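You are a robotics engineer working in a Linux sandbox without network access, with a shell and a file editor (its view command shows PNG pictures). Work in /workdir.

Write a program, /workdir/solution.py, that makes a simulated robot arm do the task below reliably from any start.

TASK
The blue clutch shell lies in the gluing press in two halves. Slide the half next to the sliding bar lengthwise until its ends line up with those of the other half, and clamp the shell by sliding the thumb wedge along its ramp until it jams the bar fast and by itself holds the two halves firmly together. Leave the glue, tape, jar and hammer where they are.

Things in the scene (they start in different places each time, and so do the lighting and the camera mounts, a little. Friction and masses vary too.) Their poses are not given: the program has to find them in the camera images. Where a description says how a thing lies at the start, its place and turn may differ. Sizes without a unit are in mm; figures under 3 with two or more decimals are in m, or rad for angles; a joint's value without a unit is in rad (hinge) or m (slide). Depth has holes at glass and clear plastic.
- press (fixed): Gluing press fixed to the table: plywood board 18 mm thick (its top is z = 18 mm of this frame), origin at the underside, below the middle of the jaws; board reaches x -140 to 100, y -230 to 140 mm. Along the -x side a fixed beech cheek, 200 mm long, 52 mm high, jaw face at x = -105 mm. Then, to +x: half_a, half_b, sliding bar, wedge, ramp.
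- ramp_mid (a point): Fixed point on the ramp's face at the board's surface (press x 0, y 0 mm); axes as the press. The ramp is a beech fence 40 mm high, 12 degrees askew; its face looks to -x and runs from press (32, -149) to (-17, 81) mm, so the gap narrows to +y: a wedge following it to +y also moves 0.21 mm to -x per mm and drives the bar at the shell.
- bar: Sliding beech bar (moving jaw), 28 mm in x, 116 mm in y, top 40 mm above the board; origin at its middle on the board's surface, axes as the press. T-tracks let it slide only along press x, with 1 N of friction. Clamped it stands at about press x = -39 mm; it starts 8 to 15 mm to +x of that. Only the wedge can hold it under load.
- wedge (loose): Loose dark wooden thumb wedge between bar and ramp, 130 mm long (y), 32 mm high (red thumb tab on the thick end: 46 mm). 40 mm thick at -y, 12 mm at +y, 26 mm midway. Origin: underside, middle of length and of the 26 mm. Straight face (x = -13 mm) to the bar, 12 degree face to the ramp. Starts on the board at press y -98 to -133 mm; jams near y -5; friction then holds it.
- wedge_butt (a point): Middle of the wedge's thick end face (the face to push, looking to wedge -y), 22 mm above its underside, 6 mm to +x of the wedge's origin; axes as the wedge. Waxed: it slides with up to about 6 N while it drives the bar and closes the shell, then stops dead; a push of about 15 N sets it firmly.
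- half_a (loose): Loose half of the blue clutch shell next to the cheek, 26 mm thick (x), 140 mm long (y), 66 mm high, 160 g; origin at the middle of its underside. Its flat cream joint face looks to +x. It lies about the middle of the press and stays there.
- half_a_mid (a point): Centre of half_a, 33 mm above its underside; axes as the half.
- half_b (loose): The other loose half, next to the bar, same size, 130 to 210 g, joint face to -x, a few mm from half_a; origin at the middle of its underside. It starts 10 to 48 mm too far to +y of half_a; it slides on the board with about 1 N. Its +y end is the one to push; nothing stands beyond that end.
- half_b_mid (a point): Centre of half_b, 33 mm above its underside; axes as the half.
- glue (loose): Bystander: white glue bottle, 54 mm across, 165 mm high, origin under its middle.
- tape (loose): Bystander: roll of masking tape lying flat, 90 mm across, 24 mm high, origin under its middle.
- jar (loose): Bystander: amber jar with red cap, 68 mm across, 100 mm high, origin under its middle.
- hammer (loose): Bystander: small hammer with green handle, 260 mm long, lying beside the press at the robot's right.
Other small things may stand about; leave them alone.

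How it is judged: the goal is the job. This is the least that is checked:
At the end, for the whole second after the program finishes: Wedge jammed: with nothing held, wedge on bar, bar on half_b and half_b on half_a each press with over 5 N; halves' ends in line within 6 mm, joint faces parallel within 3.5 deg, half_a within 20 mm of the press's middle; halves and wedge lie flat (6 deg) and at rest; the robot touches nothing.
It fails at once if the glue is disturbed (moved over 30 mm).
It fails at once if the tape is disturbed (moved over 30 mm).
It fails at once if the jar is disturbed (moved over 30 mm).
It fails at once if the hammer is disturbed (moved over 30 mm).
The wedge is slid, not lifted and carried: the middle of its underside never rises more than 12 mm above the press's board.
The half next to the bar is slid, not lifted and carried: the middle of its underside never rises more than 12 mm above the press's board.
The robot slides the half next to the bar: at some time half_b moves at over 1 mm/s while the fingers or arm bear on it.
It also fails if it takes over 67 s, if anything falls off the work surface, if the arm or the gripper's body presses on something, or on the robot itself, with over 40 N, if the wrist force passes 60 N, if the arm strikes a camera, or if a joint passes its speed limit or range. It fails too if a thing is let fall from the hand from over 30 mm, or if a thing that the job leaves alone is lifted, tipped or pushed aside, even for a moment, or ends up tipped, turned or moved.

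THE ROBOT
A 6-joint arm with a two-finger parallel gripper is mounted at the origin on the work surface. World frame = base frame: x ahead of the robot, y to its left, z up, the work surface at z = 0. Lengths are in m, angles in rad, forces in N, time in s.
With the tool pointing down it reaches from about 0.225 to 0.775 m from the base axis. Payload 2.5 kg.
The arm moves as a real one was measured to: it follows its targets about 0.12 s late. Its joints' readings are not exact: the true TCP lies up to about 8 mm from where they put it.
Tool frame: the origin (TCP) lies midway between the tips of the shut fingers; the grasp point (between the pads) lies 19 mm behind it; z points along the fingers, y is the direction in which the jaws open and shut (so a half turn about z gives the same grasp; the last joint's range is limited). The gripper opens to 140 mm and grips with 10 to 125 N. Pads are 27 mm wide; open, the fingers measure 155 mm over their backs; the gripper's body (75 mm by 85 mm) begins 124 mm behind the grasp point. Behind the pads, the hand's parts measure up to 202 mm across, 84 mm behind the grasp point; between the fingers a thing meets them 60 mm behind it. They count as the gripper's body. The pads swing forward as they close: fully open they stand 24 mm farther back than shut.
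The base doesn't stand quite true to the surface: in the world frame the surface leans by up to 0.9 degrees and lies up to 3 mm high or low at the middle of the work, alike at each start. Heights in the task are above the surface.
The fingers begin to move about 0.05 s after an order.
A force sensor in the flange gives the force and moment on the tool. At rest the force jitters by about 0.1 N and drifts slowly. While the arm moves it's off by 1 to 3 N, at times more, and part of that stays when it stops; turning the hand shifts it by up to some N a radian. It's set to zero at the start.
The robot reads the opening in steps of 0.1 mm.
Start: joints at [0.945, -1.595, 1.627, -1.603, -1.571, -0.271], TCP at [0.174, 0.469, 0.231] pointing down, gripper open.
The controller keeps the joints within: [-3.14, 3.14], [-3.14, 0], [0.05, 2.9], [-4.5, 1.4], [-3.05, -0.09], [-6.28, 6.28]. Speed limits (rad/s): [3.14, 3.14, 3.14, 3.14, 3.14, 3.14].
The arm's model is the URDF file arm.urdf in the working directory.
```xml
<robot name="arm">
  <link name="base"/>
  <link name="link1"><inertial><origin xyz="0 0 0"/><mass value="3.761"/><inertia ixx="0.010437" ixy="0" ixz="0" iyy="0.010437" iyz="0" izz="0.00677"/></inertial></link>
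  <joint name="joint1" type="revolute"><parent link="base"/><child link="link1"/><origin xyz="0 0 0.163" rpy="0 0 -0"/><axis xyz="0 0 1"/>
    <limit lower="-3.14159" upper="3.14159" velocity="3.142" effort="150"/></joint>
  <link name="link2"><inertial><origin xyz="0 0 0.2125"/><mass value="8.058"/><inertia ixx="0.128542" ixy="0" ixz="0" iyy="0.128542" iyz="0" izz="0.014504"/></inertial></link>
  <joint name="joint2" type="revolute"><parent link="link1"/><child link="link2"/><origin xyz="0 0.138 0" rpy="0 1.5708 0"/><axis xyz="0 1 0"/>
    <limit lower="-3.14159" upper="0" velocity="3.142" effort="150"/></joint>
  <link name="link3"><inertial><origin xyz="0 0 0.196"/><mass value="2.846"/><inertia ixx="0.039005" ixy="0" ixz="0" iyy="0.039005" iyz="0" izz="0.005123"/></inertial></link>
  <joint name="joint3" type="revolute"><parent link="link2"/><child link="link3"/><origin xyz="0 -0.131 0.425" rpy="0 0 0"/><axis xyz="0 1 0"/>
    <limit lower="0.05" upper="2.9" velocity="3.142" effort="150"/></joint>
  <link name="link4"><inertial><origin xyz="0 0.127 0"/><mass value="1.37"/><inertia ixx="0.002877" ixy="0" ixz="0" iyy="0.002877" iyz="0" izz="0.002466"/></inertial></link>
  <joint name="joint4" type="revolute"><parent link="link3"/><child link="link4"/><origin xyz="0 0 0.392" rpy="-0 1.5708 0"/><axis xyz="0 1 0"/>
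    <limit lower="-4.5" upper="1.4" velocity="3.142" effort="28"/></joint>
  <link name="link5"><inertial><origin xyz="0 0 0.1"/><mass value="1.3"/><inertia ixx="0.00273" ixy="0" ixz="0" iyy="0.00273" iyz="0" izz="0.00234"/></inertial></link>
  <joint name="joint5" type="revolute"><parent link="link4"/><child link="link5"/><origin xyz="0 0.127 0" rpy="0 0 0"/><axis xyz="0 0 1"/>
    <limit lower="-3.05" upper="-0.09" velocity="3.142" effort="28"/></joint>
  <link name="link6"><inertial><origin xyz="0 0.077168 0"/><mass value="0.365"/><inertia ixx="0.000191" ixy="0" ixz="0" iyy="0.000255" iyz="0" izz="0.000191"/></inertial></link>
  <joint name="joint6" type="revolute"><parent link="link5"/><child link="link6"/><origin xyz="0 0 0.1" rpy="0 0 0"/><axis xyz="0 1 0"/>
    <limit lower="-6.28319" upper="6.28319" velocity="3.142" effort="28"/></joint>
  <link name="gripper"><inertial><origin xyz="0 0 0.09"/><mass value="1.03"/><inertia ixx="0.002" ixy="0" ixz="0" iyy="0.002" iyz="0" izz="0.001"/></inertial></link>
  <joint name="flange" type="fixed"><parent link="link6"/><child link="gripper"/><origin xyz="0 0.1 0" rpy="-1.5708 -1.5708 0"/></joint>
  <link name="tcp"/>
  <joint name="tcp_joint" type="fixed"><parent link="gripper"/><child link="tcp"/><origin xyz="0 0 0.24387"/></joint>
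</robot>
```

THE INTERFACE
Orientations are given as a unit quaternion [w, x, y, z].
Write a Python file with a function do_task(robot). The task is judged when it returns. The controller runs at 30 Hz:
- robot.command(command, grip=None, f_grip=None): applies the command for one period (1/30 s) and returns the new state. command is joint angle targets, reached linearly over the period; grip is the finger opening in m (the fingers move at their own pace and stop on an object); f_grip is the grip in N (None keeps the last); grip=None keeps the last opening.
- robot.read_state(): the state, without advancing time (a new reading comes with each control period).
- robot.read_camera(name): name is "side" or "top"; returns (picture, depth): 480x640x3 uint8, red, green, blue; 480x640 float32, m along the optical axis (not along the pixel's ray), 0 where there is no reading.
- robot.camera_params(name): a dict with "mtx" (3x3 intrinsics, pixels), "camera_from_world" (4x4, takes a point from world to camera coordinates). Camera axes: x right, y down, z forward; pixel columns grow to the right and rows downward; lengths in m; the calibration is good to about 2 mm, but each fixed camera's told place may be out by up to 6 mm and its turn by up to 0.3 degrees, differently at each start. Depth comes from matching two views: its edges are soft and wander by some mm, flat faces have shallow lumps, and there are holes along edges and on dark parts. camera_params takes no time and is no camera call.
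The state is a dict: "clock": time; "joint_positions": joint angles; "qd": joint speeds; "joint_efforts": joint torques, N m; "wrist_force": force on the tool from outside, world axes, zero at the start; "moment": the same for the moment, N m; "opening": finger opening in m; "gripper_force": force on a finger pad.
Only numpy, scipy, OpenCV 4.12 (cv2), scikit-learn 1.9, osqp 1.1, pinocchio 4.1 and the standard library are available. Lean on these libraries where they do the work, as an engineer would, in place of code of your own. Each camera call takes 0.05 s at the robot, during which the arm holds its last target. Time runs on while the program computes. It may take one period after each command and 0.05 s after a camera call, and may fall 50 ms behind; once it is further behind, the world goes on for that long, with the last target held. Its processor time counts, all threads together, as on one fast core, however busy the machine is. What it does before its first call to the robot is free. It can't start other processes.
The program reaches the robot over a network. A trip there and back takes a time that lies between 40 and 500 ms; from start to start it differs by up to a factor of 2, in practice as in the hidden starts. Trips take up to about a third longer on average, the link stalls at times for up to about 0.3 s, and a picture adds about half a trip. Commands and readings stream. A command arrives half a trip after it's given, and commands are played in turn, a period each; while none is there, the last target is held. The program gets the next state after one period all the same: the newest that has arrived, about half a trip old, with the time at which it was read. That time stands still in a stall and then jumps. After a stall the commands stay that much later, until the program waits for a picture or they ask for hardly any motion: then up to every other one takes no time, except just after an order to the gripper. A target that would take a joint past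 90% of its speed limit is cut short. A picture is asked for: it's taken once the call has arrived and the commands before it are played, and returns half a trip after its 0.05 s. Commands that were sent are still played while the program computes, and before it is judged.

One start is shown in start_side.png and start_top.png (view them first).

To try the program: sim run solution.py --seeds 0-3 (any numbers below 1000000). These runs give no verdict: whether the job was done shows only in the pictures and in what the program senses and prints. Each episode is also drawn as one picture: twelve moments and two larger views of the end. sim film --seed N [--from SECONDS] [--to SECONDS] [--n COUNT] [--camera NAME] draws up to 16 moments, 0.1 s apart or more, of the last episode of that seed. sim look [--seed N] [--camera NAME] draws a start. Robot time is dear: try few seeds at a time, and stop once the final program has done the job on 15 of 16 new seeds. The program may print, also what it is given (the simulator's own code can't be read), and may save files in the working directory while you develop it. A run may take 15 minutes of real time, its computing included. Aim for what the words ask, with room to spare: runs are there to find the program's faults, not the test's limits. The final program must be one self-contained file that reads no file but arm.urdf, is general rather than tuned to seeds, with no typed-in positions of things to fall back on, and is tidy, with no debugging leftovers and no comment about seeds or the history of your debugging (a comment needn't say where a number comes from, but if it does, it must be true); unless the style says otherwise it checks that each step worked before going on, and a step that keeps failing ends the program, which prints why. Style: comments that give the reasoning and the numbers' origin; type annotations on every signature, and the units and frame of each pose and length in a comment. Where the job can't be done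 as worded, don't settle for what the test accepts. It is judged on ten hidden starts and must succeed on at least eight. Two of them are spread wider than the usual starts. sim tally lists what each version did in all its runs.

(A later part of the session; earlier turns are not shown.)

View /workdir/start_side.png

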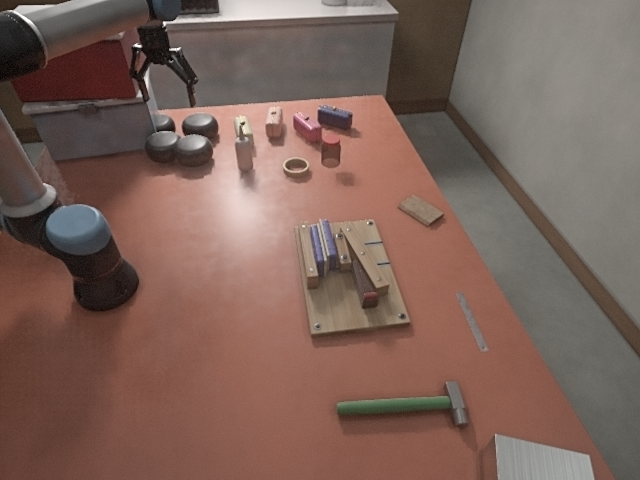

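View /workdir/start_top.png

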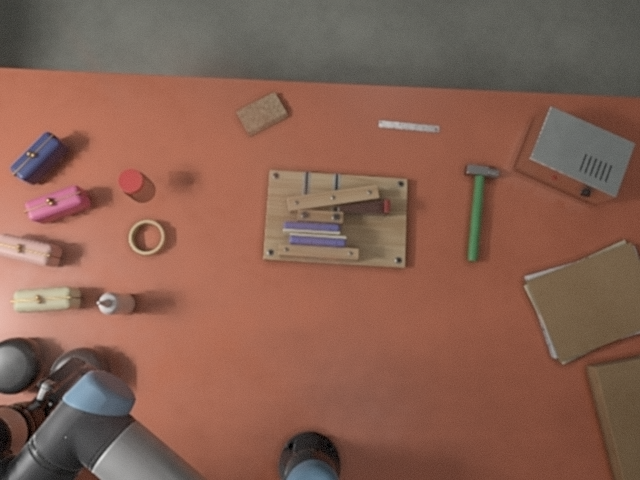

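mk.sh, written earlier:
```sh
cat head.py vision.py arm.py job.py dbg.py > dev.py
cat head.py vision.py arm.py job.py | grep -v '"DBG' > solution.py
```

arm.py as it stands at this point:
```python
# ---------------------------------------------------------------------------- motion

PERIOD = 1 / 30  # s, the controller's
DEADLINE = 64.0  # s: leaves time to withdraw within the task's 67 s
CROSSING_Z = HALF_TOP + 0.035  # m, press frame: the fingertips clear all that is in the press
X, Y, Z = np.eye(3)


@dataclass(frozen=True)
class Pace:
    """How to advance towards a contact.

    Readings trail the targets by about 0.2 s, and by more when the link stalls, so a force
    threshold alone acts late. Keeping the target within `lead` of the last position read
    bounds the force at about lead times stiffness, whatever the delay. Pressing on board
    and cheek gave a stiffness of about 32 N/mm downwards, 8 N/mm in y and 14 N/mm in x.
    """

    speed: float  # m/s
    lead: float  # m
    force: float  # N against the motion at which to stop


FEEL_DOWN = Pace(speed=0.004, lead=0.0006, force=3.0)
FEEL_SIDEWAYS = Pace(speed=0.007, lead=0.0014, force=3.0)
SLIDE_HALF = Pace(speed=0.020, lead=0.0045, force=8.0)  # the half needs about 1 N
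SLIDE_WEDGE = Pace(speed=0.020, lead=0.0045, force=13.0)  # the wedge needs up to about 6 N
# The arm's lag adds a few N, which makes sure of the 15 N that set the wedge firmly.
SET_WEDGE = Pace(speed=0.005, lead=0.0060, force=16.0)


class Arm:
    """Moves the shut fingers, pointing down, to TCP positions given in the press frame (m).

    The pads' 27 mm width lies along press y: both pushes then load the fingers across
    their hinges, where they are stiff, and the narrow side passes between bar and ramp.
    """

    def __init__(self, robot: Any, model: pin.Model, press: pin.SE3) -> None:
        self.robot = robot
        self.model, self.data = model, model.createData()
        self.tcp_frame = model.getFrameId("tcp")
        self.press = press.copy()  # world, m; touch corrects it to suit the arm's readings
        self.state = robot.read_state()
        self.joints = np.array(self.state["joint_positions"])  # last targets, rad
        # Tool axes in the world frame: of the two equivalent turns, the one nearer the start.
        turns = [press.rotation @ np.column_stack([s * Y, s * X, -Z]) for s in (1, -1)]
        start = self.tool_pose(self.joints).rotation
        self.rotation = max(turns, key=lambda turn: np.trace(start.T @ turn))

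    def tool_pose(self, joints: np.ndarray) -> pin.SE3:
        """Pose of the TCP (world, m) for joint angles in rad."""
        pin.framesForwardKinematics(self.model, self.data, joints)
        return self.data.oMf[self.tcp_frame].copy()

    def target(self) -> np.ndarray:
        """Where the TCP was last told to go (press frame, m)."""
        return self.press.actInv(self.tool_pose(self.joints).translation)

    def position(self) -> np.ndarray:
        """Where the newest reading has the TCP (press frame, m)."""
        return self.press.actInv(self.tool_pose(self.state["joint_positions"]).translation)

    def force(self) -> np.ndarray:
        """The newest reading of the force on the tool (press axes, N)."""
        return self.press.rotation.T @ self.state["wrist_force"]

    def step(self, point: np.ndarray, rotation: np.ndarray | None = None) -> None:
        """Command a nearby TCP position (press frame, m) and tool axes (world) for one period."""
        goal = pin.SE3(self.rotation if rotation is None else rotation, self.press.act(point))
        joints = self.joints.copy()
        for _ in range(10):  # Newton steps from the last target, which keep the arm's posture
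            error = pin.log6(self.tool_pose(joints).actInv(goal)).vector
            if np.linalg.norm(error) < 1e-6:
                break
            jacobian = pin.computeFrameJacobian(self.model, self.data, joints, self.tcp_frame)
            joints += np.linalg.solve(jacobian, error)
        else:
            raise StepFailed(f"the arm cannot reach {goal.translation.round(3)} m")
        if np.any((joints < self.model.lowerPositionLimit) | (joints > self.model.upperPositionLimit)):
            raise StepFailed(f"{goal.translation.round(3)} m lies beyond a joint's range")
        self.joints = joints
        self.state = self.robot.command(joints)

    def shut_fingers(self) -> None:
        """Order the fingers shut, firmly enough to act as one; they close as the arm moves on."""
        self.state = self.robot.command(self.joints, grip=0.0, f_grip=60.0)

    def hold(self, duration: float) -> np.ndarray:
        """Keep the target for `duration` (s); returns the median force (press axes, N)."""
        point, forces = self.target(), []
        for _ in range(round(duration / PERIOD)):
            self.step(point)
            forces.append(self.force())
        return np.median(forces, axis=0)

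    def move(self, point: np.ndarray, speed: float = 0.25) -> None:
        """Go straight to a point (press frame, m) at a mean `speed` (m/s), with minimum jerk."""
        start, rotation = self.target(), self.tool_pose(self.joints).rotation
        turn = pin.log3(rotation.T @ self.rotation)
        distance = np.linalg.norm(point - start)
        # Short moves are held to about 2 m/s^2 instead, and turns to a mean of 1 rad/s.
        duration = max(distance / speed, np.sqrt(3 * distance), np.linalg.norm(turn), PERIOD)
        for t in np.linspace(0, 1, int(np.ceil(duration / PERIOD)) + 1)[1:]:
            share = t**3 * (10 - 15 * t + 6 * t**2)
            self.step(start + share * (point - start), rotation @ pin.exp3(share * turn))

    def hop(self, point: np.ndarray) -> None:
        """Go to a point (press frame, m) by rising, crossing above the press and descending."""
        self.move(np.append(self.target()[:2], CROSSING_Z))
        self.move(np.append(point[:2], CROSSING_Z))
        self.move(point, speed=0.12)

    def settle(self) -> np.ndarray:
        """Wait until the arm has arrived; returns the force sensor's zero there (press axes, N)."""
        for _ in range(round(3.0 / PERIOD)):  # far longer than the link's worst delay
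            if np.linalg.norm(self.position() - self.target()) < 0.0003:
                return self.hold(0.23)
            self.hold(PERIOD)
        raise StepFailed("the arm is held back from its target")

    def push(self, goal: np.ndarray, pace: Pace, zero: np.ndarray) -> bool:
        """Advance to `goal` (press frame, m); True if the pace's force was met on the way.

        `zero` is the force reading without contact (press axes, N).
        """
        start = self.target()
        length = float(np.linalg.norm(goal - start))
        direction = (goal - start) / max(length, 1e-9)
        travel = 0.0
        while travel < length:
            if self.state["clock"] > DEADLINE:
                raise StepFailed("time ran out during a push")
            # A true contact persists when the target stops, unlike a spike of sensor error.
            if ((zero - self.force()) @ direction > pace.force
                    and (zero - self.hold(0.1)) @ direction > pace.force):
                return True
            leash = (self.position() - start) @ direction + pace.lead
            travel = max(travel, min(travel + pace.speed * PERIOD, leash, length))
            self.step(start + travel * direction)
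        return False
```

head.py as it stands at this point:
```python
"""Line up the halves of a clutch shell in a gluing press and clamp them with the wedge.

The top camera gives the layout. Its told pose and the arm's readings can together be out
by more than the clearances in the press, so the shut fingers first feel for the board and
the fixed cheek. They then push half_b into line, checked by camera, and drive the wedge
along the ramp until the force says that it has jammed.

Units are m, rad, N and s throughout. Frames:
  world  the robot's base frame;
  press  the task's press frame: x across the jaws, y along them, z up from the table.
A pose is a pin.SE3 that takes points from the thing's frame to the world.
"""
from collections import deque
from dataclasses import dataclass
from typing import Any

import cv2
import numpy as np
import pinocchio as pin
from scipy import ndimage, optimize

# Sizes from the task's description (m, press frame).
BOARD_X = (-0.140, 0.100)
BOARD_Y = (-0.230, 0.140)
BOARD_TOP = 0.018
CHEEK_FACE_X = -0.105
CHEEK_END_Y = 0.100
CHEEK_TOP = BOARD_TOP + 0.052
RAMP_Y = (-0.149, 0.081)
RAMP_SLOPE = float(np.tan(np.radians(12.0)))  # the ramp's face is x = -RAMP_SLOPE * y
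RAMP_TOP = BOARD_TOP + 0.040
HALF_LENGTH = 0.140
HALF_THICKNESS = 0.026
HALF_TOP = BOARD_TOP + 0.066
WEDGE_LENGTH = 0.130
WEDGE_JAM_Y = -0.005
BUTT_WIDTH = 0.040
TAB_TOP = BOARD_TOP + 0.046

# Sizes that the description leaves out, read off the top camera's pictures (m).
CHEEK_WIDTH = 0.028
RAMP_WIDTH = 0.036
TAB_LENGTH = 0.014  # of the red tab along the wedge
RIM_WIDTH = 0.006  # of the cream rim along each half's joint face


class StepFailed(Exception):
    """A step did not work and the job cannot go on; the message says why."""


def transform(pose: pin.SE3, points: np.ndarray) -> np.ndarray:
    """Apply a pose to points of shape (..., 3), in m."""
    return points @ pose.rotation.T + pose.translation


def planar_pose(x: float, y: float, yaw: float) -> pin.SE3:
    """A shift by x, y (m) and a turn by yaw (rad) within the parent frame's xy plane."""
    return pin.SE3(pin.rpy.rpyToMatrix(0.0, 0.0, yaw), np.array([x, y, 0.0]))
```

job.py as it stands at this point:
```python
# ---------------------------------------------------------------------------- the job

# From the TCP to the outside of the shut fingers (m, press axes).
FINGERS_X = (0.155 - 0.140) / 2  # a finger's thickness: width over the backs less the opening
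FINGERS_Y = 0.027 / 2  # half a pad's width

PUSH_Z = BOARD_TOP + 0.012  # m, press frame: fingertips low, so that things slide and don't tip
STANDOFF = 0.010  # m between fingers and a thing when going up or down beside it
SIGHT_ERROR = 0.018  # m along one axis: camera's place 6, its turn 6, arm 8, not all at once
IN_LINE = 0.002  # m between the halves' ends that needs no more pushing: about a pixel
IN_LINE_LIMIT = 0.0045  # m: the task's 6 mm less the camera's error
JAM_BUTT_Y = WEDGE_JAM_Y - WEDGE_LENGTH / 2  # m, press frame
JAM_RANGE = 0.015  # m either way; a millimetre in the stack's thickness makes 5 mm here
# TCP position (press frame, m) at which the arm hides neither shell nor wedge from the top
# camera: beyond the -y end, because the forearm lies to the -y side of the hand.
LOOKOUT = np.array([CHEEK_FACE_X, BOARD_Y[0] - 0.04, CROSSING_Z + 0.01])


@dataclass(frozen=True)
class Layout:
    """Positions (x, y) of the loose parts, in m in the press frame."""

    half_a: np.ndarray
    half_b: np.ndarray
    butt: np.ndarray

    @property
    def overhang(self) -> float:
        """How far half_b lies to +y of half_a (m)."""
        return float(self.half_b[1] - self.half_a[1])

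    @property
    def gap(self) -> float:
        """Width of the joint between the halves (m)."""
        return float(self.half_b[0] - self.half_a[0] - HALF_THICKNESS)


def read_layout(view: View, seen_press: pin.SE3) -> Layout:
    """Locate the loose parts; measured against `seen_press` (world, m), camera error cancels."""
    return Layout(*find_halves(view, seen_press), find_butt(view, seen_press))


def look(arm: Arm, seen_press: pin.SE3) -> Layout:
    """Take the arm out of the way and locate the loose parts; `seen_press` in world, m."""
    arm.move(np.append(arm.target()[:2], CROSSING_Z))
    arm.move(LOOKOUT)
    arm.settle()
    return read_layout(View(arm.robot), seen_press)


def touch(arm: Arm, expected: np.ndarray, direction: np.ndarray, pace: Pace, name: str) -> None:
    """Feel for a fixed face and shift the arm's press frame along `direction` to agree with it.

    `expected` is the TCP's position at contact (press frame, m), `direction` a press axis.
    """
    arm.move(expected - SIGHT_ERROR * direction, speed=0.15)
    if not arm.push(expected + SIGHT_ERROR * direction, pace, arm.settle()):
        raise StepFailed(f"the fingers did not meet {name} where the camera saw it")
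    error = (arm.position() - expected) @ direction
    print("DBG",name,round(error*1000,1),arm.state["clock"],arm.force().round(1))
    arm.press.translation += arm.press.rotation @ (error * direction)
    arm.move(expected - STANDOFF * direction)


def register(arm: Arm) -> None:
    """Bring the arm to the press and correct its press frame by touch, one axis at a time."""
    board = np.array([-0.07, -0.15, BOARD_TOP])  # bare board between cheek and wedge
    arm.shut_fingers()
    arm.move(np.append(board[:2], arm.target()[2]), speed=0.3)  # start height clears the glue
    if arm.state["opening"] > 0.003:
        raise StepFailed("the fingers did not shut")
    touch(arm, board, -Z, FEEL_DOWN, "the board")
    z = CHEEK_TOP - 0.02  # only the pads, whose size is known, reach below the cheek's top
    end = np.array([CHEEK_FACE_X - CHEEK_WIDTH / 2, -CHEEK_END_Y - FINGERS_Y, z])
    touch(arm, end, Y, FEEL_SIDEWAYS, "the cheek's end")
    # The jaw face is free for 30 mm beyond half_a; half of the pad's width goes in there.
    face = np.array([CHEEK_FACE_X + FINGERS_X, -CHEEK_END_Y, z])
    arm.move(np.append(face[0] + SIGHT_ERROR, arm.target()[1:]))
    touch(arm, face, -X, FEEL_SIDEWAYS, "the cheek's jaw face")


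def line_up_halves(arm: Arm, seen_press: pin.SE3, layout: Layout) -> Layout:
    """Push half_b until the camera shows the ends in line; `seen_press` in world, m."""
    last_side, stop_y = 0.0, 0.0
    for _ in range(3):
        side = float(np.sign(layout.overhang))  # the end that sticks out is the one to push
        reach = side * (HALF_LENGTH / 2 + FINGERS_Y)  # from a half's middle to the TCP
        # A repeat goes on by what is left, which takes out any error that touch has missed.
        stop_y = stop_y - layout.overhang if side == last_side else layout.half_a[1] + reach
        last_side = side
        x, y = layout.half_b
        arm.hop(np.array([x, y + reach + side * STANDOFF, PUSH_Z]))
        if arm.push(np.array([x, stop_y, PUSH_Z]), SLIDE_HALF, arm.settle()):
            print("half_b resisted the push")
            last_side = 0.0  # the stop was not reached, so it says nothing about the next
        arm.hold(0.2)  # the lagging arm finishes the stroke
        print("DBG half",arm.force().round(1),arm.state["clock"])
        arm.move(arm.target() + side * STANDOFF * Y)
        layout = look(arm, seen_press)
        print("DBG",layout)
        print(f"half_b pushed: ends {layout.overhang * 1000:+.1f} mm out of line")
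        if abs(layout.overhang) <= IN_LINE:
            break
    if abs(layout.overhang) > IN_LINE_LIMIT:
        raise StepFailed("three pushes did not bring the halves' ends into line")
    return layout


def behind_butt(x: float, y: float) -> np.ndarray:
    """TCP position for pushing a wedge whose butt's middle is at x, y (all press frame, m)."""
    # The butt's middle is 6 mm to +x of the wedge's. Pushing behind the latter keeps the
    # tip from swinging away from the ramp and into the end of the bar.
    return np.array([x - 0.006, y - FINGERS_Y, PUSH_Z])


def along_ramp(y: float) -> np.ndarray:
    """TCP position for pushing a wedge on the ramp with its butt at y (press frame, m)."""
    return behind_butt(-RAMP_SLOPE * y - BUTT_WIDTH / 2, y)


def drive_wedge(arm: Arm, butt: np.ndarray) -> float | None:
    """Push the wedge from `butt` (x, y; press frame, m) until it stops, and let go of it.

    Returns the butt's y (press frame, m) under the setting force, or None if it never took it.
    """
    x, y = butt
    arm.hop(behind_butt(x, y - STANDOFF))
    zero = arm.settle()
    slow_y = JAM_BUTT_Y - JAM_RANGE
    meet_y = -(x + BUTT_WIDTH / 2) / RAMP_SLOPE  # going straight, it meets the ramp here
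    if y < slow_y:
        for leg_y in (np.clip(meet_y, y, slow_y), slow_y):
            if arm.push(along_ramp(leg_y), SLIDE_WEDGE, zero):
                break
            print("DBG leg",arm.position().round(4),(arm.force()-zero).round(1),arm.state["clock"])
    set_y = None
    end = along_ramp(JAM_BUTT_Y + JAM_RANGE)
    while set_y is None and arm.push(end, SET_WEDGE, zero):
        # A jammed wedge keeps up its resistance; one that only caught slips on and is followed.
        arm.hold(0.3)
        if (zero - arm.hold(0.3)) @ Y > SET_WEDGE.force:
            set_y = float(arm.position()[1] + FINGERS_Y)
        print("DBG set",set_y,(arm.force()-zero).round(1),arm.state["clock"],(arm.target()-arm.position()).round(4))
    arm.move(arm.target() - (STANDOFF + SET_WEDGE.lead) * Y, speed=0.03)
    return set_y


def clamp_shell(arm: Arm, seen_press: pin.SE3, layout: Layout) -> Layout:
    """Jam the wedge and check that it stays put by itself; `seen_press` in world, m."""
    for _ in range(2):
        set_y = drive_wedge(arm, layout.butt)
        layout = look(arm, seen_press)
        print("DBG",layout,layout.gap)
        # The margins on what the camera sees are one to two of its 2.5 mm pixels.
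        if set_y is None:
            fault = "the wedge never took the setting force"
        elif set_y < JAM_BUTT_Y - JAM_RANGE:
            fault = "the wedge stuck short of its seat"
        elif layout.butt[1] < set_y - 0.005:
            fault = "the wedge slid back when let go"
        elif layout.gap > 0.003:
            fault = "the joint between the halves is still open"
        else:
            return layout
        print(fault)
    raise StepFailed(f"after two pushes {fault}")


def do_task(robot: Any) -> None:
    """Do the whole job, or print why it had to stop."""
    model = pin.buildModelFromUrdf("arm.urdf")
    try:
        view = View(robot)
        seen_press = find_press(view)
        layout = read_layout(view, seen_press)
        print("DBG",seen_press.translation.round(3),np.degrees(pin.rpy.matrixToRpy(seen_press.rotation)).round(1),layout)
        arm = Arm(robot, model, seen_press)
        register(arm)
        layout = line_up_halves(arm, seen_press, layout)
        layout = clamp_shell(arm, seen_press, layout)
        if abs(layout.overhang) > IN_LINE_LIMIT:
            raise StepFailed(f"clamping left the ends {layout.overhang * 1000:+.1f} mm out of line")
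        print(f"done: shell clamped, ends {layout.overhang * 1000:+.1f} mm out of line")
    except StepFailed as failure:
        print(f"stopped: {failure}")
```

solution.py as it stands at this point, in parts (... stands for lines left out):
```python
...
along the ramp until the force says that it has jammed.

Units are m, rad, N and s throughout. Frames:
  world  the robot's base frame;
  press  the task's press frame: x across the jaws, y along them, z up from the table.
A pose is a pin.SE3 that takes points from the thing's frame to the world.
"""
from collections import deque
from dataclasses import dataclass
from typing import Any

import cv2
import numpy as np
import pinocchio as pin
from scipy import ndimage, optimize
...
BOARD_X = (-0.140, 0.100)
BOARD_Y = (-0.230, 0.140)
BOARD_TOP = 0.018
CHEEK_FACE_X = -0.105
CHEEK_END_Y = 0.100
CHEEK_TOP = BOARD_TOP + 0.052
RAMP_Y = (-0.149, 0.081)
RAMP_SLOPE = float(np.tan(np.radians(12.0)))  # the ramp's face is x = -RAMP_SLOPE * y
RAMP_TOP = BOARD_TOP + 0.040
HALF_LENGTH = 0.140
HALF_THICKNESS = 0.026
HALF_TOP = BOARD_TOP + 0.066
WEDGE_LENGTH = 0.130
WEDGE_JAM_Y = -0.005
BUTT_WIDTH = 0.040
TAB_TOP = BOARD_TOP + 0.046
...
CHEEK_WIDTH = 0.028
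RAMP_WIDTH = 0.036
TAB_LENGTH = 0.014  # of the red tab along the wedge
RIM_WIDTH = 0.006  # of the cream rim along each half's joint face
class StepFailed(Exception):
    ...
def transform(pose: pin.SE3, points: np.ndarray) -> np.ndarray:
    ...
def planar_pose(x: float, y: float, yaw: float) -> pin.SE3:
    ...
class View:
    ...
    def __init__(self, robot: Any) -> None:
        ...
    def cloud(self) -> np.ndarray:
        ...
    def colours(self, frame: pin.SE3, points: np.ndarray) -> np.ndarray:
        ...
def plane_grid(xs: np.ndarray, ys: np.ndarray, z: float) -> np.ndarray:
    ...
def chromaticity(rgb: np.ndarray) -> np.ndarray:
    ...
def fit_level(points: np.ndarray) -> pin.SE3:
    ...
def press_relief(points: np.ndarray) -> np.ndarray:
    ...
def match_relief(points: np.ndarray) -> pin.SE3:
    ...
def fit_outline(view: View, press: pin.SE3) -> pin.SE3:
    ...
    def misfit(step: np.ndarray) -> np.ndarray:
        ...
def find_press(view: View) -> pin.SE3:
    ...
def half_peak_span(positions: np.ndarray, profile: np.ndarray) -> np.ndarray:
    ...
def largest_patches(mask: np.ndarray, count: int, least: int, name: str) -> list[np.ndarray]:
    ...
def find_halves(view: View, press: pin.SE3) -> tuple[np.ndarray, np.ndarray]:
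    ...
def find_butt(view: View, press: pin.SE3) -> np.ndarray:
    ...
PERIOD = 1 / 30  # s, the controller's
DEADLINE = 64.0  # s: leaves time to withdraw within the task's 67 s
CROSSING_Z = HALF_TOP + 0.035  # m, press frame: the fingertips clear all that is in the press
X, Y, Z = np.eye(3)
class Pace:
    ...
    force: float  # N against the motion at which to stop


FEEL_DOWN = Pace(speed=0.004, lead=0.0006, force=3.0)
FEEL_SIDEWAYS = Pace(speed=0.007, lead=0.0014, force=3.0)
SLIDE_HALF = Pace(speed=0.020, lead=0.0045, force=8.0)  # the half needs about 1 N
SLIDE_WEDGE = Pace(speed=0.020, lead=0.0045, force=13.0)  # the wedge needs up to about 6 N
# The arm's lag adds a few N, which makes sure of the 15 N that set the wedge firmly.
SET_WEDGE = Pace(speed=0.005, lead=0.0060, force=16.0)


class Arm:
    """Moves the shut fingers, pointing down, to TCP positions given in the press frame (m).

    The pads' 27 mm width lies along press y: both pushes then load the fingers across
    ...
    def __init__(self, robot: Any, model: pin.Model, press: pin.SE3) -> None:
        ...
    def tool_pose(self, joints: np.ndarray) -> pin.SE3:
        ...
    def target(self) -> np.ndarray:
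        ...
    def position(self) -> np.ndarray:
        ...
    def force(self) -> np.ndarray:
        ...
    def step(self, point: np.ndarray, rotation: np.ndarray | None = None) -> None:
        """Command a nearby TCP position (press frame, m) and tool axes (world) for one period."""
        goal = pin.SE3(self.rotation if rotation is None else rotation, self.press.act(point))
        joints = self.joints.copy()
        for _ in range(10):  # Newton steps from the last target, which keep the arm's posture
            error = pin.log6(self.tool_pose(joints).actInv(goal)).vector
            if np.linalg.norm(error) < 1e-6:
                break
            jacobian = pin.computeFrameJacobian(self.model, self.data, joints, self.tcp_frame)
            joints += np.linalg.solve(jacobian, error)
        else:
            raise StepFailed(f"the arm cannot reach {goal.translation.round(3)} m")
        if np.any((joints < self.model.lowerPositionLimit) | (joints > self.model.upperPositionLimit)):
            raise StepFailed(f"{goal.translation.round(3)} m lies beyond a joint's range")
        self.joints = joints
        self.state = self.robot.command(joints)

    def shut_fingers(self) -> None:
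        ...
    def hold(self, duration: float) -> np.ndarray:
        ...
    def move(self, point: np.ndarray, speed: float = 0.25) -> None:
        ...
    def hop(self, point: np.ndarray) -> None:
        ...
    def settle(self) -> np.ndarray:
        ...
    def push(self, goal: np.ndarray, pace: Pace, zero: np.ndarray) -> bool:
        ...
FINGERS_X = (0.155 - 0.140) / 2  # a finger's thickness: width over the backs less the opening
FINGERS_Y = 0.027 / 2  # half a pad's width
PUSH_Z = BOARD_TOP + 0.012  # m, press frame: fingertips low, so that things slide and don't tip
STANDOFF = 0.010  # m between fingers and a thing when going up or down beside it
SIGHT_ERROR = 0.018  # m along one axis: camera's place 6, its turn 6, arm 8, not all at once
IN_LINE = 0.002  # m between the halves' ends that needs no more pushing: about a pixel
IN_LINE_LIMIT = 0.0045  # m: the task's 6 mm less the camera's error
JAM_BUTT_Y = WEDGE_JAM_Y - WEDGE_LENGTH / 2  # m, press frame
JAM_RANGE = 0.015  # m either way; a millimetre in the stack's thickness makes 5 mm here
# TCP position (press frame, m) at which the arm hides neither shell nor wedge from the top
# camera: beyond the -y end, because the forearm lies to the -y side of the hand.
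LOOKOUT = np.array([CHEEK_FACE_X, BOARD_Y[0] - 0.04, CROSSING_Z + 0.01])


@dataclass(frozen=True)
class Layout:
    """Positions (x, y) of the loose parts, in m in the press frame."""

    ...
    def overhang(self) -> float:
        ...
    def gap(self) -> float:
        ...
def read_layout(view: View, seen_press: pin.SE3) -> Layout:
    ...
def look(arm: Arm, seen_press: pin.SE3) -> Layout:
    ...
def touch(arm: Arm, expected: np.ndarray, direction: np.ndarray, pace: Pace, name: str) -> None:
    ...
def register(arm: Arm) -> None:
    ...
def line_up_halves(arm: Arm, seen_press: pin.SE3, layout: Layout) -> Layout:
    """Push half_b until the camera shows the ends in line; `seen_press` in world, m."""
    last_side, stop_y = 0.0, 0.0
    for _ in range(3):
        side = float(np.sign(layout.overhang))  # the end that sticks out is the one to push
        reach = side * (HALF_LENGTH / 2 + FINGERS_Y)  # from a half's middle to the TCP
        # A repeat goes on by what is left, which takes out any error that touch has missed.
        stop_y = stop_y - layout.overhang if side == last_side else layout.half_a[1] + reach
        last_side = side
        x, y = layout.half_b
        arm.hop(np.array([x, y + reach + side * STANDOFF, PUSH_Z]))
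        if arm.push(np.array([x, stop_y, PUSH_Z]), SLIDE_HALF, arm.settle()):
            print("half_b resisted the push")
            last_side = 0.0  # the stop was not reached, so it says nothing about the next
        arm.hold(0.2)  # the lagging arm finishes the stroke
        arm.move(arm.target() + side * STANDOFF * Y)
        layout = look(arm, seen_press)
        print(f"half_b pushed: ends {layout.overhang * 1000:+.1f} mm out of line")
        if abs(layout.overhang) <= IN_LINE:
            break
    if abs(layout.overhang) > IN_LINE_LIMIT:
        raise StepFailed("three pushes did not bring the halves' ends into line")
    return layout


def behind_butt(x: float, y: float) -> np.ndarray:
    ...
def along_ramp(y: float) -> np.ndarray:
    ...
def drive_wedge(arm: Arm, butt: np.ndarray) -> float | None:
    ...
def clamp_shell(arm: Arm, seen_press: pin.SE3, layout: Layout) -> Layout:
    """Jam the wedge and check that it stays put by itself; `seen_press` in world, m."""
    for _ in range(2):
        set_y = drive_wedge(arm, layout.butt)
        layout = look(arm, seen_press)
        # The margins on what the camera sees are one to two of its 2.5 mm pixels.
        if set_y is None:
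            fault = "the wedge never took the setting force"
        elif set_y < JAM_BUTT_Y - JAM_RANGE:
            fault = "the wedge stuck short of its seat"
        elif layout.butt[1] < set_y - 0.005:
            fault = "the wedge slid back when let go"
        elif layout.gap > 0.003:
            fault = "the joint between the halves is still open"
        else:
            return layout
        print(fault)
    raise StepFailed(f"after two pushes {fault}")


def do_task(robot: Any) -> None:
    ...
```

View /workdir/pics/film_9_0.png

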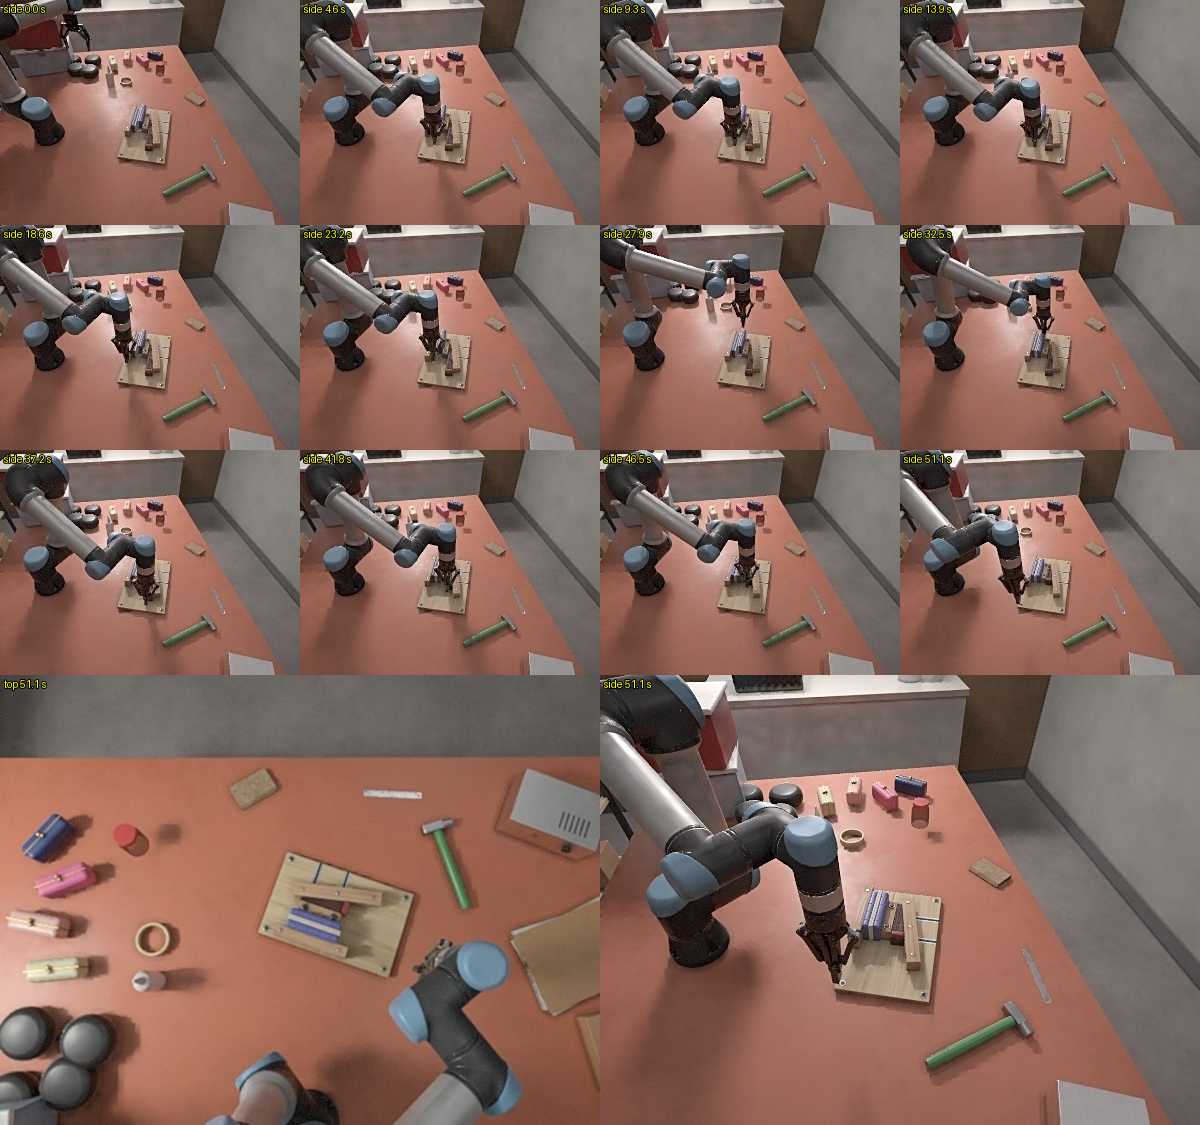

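```bash
cd /workdir; python - <<'E'
def sub(f,*ps):
    s=open(f).read()
    for a,b in ps:
        assert s.count(a)==1,a
        s=s.replace(a,b)
    open(f,'w').write(s)
sub('arm.py',
("DEADLINE = 64.0","DEADLINE = 62.0"),
("speed=0.004, lead=0.0006","speed=0.004, lead=0.0008"),
("speed=0.007, lead=0.0014","speed=0.009, lead=0.0019"),
('''                raise StepFailed("time ran out during a push")''','''                self.move(self.target() - 2 * pace.lead * direction, speed=0.03)
                raise StepFailed("time ran out during a push")'''),
('''descending."""
''','''descending."""
        if self.state["clock"] > DEADLINE:
            raise StepFailed("no time is left for another push")
'''))
sub('head.py',("RIM_WIDTH = 0.006  # of the cream rim along each half's joint face\n","RIM_WIDTH = 0.007  # of the cream rim along each half's joint face\nRIM_OVERHANG = 0.002  # by which the rim stands out past each end of the blue body\n"))
sub('job.py',
("SIGHT_ERROR = 0.018  # m along one axis: camera's place 6, its turn 6, arm 8, not all at once\n",
"""# How far out a face may be along press x, y, z before it is touched (m): 6 mm for the camera's
# place, 8 mm for the arm and, sideways, 6 mm for 0.3 degrees of the camera's turn at 1.2 m.
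SIGHT_ERROR = np.array([0.020, 0.020, 0.014])
"""),
("    arm.move(expected - SIGHT_ERROR * direction, speed=0.15)","    arm.move(expected - SIGHT_ERROR * direction, speed=0.17)"),
("face[0] + SIGHT_ERROR,","face[0] + SIGHT_ERROR[0],"),
("(HALF_LENGTH / 2 + FINGERS_Y)  # from a half's middle to the TCP","(HALF_LENGTH / 2 - RIM_OVERHANG + FINGERS_Y)  # half's middle to TCP"),
("        if abs(layout.overhang) <= IN_LINE:\n","        hurried = arm.state[\"clock\"] > LAST_REFINEMENT\n        if abs(layout.overhang) <= (IN_LINE_LIMIT if hurried else IN_LINE):\n"),
("JAM_BUTT_Y = WEDGE","LAST_REFINEMENT = DEADLINE - 22.0  # s: another push takes about 7 s and the wedge up to 15 s\nJAM_BUTT_Y = WEDGE"))
E
sh mk.sh; cp dev.py holdtest.py; cat >> holdtest.py <<'E'
_c=clamp_shell
def clamp_shell(arm,P,l):
    l=_c(arm,P,l); print("clamped at",arm.state['clock'])
    x,y=l.half_b
    arm.hop(np.array([x+.003,y+.07+FINGERS_Y+.007,PUSH_Z]));z=arm.settle()
    r=arm.push(np.array([x+.003,y+.07+FINGERS_Y-.008,PUSH_Z]),Pace(.005,.005,9.),z)
    print("holdtest",r,arm.hold(.4)-z,arm.position(),arm.hold(1.)-z,arm.position())
    arm.move(arm.target()+.012*Y); l=look(arm,P);print(l);return l
E
sim run holdtest.py --seeds 4-5
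```

```text
seed 4: ran (53.98 s, 0.35 s of it while the program computed)
  peaks (forces smoothed over 0.04 s; joint_speed as a share of its limit): {'wrist_N': 24.18, 'joint_speed': 0.43}
  printed:
    key 89973
    DBG [ 0.675  0.039 -0.001] [  0.5  -0.3 -17.1] Layout(half_a=array([-0.0908,  0.0028]), half_b=array([-0.0613,  0.0373]), butt=array([ 0.0103, -0.1607]))
    DBG the board 2.5 8.925 [-4.6  0.1 12.3]
    DBG the cheek's end 3.2 12.9583 [ -1.2 -10.1   1.5]
    DBG the cheek's jaw face -0.4 16.725 [ 13.3   1.2 -10.7]
    DBG half [0.3 1.2 0.3] 21.9583
    DBG Layout(half_a=array([-0.0908,  0.0028]), half_b=array([-0.0617,  0.0005]), butt=array([ 0.0102, -0.1607]))
    half_b pushed: ends -2.3 mm out of line
    DBG half [ 0.3 -1.  -0. ] 27.7667
    DBG Layout(half_a=array([-0.0908,  0.0028]), half_b=array([-0.0617,  0.0035]), butt=array([ 0.0102, -0.1607]))
    half_b pushed: ends +0.8 mm out of line
    DBG leg [ 0.0042 -0.1591  0.03  ] [-0.2 -0.6 -0.8] 33.4
    DBG leg [-0.0073 -0.1022  0.03  ] [-1.2 -2.5  0.4] 36.3333
    DBG set -0.06855018569379984 [  1.2 -24.4   0.2] 41.1667 [-0.0006  0.0038 -0.0001]
    DBG Layout(half_a=array([-0.0919,  0.0028]), half_b=array([-0.066 ,  0.0035]), butt=array([-0.0077, -0.0675])) -2.9127640117410786e-05
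    clamped at 43.5333
    holdtest True [ 1.7884 11.3561 -0.7939] [-0.0629  0.0865  0.0303] [ 1.7638 11.3769 -0.7972] [-0.063   0.0865  0.0303]
    Layout(half_a=array([-0.0919,  0.0028]), half_b=array([-0.0659,  0.0033]), butt=array([-0.0079, -0.0675]))
    done: shell clamped, ends +0.5 mm out of line
seed 5: ran (51.57 s, 0.35 s of it while the program computed)
  peaks (forces smoothed over 0.04 s; joint_speed as a share of its limit): {'wrist_N': 21.57, 'joint_speed': 0.53}
  printed:
    key 2774
    DBG [ 0.527  0.163 -0.001] [ 0.5 -0.5 -8.9] Layout(half_a=array([-0.0906, -0.0017]), half_b=array([-0.0599,  0.0305]), butt=array([ 0.0111, -0.1642]))
    DBG the board 2.0 9.1167 [-5.7  0.  14.9]
    DBG the cheek's end 0.8 13.2833 [-0.9 -9.3  1.3]
    DBG the cheek's jaw face 4.2 18.25 [10.1 -0.2 -8.9]
    DBG half [-0.4 -0.2  0.1] 23.6833
    DBG Layout(half_a=array([-0.0906, -0.002 ]), half_b=array([-0.0599, -0.0035]), butt=array([ 0.0113, -0.1642]))
    half_b pushed: ends -1.5 mm out of line
    DBG leg [ 0.0053 -0.1643  0.03  ] [ 0.4 -1.  -1.1] 30.1583
    DBG leg [-0.0073 -0.1021  0.03  ] [-0.5 -2.9 -0.6] 33.625
    DBG set -0.06871342555914403 [  0.9 -22.2  -0. ] 38.225 [-0.0004  0.0028 -0.    ]
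    DBG Layout(half_a=array([-0.0921, -0.0022]), half_b=array([-0.0665, -0.0035]), butt=array([-0.0068, -0.0678])) -0.0004324362680003836
    clamped at 40.625
    holdtest True [-0.1457  8.9645  0.8264] [-0.0635  0.0775  0.0303] [-0.0601  8.8483  0.997 ] [-0.0635  0.0775  0.0303]
    Layout(half_a=array([-0.0921, -0.002 ]), half_b=array([-0.0665, -0.0057]), butt=array([-0.0066, -0.068 ]))
    done: shell clamped, ends -3.8 mm out of line
seed 4 drawn, picture: /workdir/pics/film_11_4.png
seed 5 drawn, picture: /workdir/pics/film_11_5.png
2 run
```

```bash
cd /workdir; sed -i 's/lead=0.0060, force=16.0/lead=0.0070, force=22.0/; s/Pace(.005,.005,9.)/Pace(.005,.005,20.)/' holdtest.py; sim run holdtest.py --seeds 5 | grep -v "DBG the"
```

```text
seed 5: ran (52.53 s, 0.35 s of it while the program computed)
  peaks (forces smoothed over 0.04 s; joint_speed as a share of its limit): {'wrist_N': 26.76, 'joint_speed': 0.53}
  printed:
    key 2774
    DBG [ 0.527  0.163 -0.001] [ 0.5 -0.5 -8.9] Layout(half_a=array([-0.0906, -0.0017]), half_b=array([-0.0599,  0.0305]), butt=array([ 0.0111, -0.1642]))
    DBG half [-0.4 -0.2  0.1] 23.6833
    DBG Layout(half_a=array([-0.0906, -0.002 ]), half_b=array([-0.0599, -0.0035]), butt=array([ 0.0113, -0.1642]))
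    half_b pushed: ends -1.5 mm out of line
    DBG leg [ 0.0053 -0.1643  0.03  ] [ 0.4 -1.  -1.1] 30.1583
    DBG leg [-0.0073 -0.1021  0.03  ] [-0.5 -2.9 -0.6] 33.625
    DBG set -0.06856612227291808 [  1.5 -27.5   0.1] 38.3917 [-0.0005  0.0035 -0.0001]
    DBG Layout(half_a=array([-0.0921, -0.0022]), half_b=array([-0.0665, -0.0035]), butt=array([-0.0068, -0.068 ])) -0.00043000149837634297
    clamped at 40.8583
    holdtest False [ 0.2391 11.911   1.2255] [-0.0635  0.0734  0.0304] [ 0.2281 12.2329  1.2789] [-0.0635  0.0734  0.0304]
    Layout(half_a=array([-0.0921, -0.002 ]), half_b=array([-0.0664, -0.0097]), butt=array([-0.0069, -0.068 ]))
    stopped: clamping left the ends -7.8 mm out of line
seed 5 drawn, picture: /workdir/pics/film_12_5.png
1 run
```

```bash
cd /workdir; python - <<'E'
def sub(f,*ps):
    s=open(f).read()
    for a,b in ps:
        assert s.count(a)==1,a
        s=s.replace(a,b)
    open(f,'w').write(s)
sub('arm.py',("""# The arm's lag adds a few N, which makes sure of the 15 N that set the wedge firmly.
SET_WEDGE = Pace(speed=0.005, lead=0.0060, force=16.0)""","""# 15 N set the wedge firmly and the sensor may be 3 N out. The arm's lag adds some 6 N more,
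# which tightens the clamp and is still far from the wrist's limit of 60 N.
SET_WEDGE = Pace(speed=0.005, lead=0.0060, force=19.0)"""))
sub('head.py',("RIM_OVERHANG = 0.002  # by which the rim stands out past each end of the blue body\n",""),("from collections import deque\n",""))
sub('job.py',(" - RIM_OVERHANG",""),
("        else:\n            return layout\n","        else:\n            print(f\"wedge jammed with its butt at y = {set_y * 1000:.1f} mm; once let go, seen at \"\n                  f\"{layout.butt[1] * 1000:.1f} mm, joint {layout.gap * 1000:.1f} mm wide\")\n            return layout\n"),
("LOOKOUT = np.array([CHEEK_FACE_X, BOARD_Y[0] - 0.04, CROSSING_Z + 0.01])","LOOKOUT = np.array([CHEEK_FACE_X + HALF_THICKNESS, BOARD_Y[0] - 0.04, CROSSING_Z + 0.01])"))
sub('arm.py',("        if np.any((joints < self.model.lowerPositionLimit) | (joints > self.model.upperPositionLimit)):","        lower, upper = self.model.lowerPositionLimit, self.model.upperPositionLimit\n        if np.any((joints < lower) | (joints > upper)):"))
E
sh mk.sh; sim run solution.py --seeds 100-103
```

```bash
cd /workdir; cat > t4.py <<'E'
import pickle,glob,cv2,numpy as np
ims=[]
for k in ("70806","65623","89973","2774"):
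    f=sorted(glob.glob(f'data/v{k}_*'))[1]
    ims.append(pickle.load(open(f,'rb'))['top'][0][0][...,::-1])
cv2.imwrite('pics/l.png',np.vstack([np.hstack(ims[:2]),np.hstack(ims[2:])]))
E
python t4.py
```

View /workdir/pics/l.png

```text
seed 100: ran (41.86 s, 0.35 s of it while the program computed)
  peaks (forces smoothed over 0.04 s; joint_speed as a share of its limit): {'wrist_N': 24.04, 'joint_speed': 0.49}
  printed:
    half_b pushed: ends +1.0 mm out of line
    wedge jammed with its butt at y = -69.1 mm; once let go, seen at -68.2 mm, joint -0.4 mm wide
    done: shell clamped, ends +0.8 mm out of line
seed 101: ran (43.26 s, 0.39 s of it while the program computed)
  peaks (forces smoothed over 0.04 s; joint_speed as a share of its limit): {'wrist_N': 25.35, 'joint_speed': 0.57}
  printed:
    half_b pushed: ends +1.5 mm out of line
    wedge jammed with its butt at y = -69.5 mm; once let go, seen at -67.8 mm, joint -1.0 mm wide
    done: shell clamped, ends +1.3 mm out of line
seed 102: ran (43.94 s, 0.35 s of it while the program computed)
  peaks (forces smoothed over 0.04 s; joint_speed as a share of its limit): {'wrist_N': 24.16, 'joint_speed': 0.54}
  printed:
    half_b pushed: ends +1.3 mm out of line
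    wedge jammed with its butt at y = -69.7 mm; once let go, seen at -67.8 mm, joint -1.0 mm wide
    done: shell clamped, ends +1.8 mm out of line
seed 103: ran (47.2 s, 0.37 s of it while the program computed)
  peaks (forces smoothed over 0.04 s; joint_speed as a share of its limit): {'wrist_N': 27.59, 'joint_speed': 0.61}
  printed:
    half_b pushed: ends +2.3 mm out of line
    half_b pushed: ends +0.3 mm out of line
    wedge jammed with its butt at y = -69.1 mm; once let go, seen at -67.0 mm, joint -0.8 mm wide
    done: shell clamped, ends -0.5 mm out of line
seed 100 drawn, picture: /workdir/pics/film_16_100.png
seed 101 drawn, picture: /workdir/pics/film_16_101.png
seed 102 drawn, picture: /workdir/pics/film_16_102.png
seed 103 drawn, picture: /workdir/pics/film_16_103.png
4 run
```

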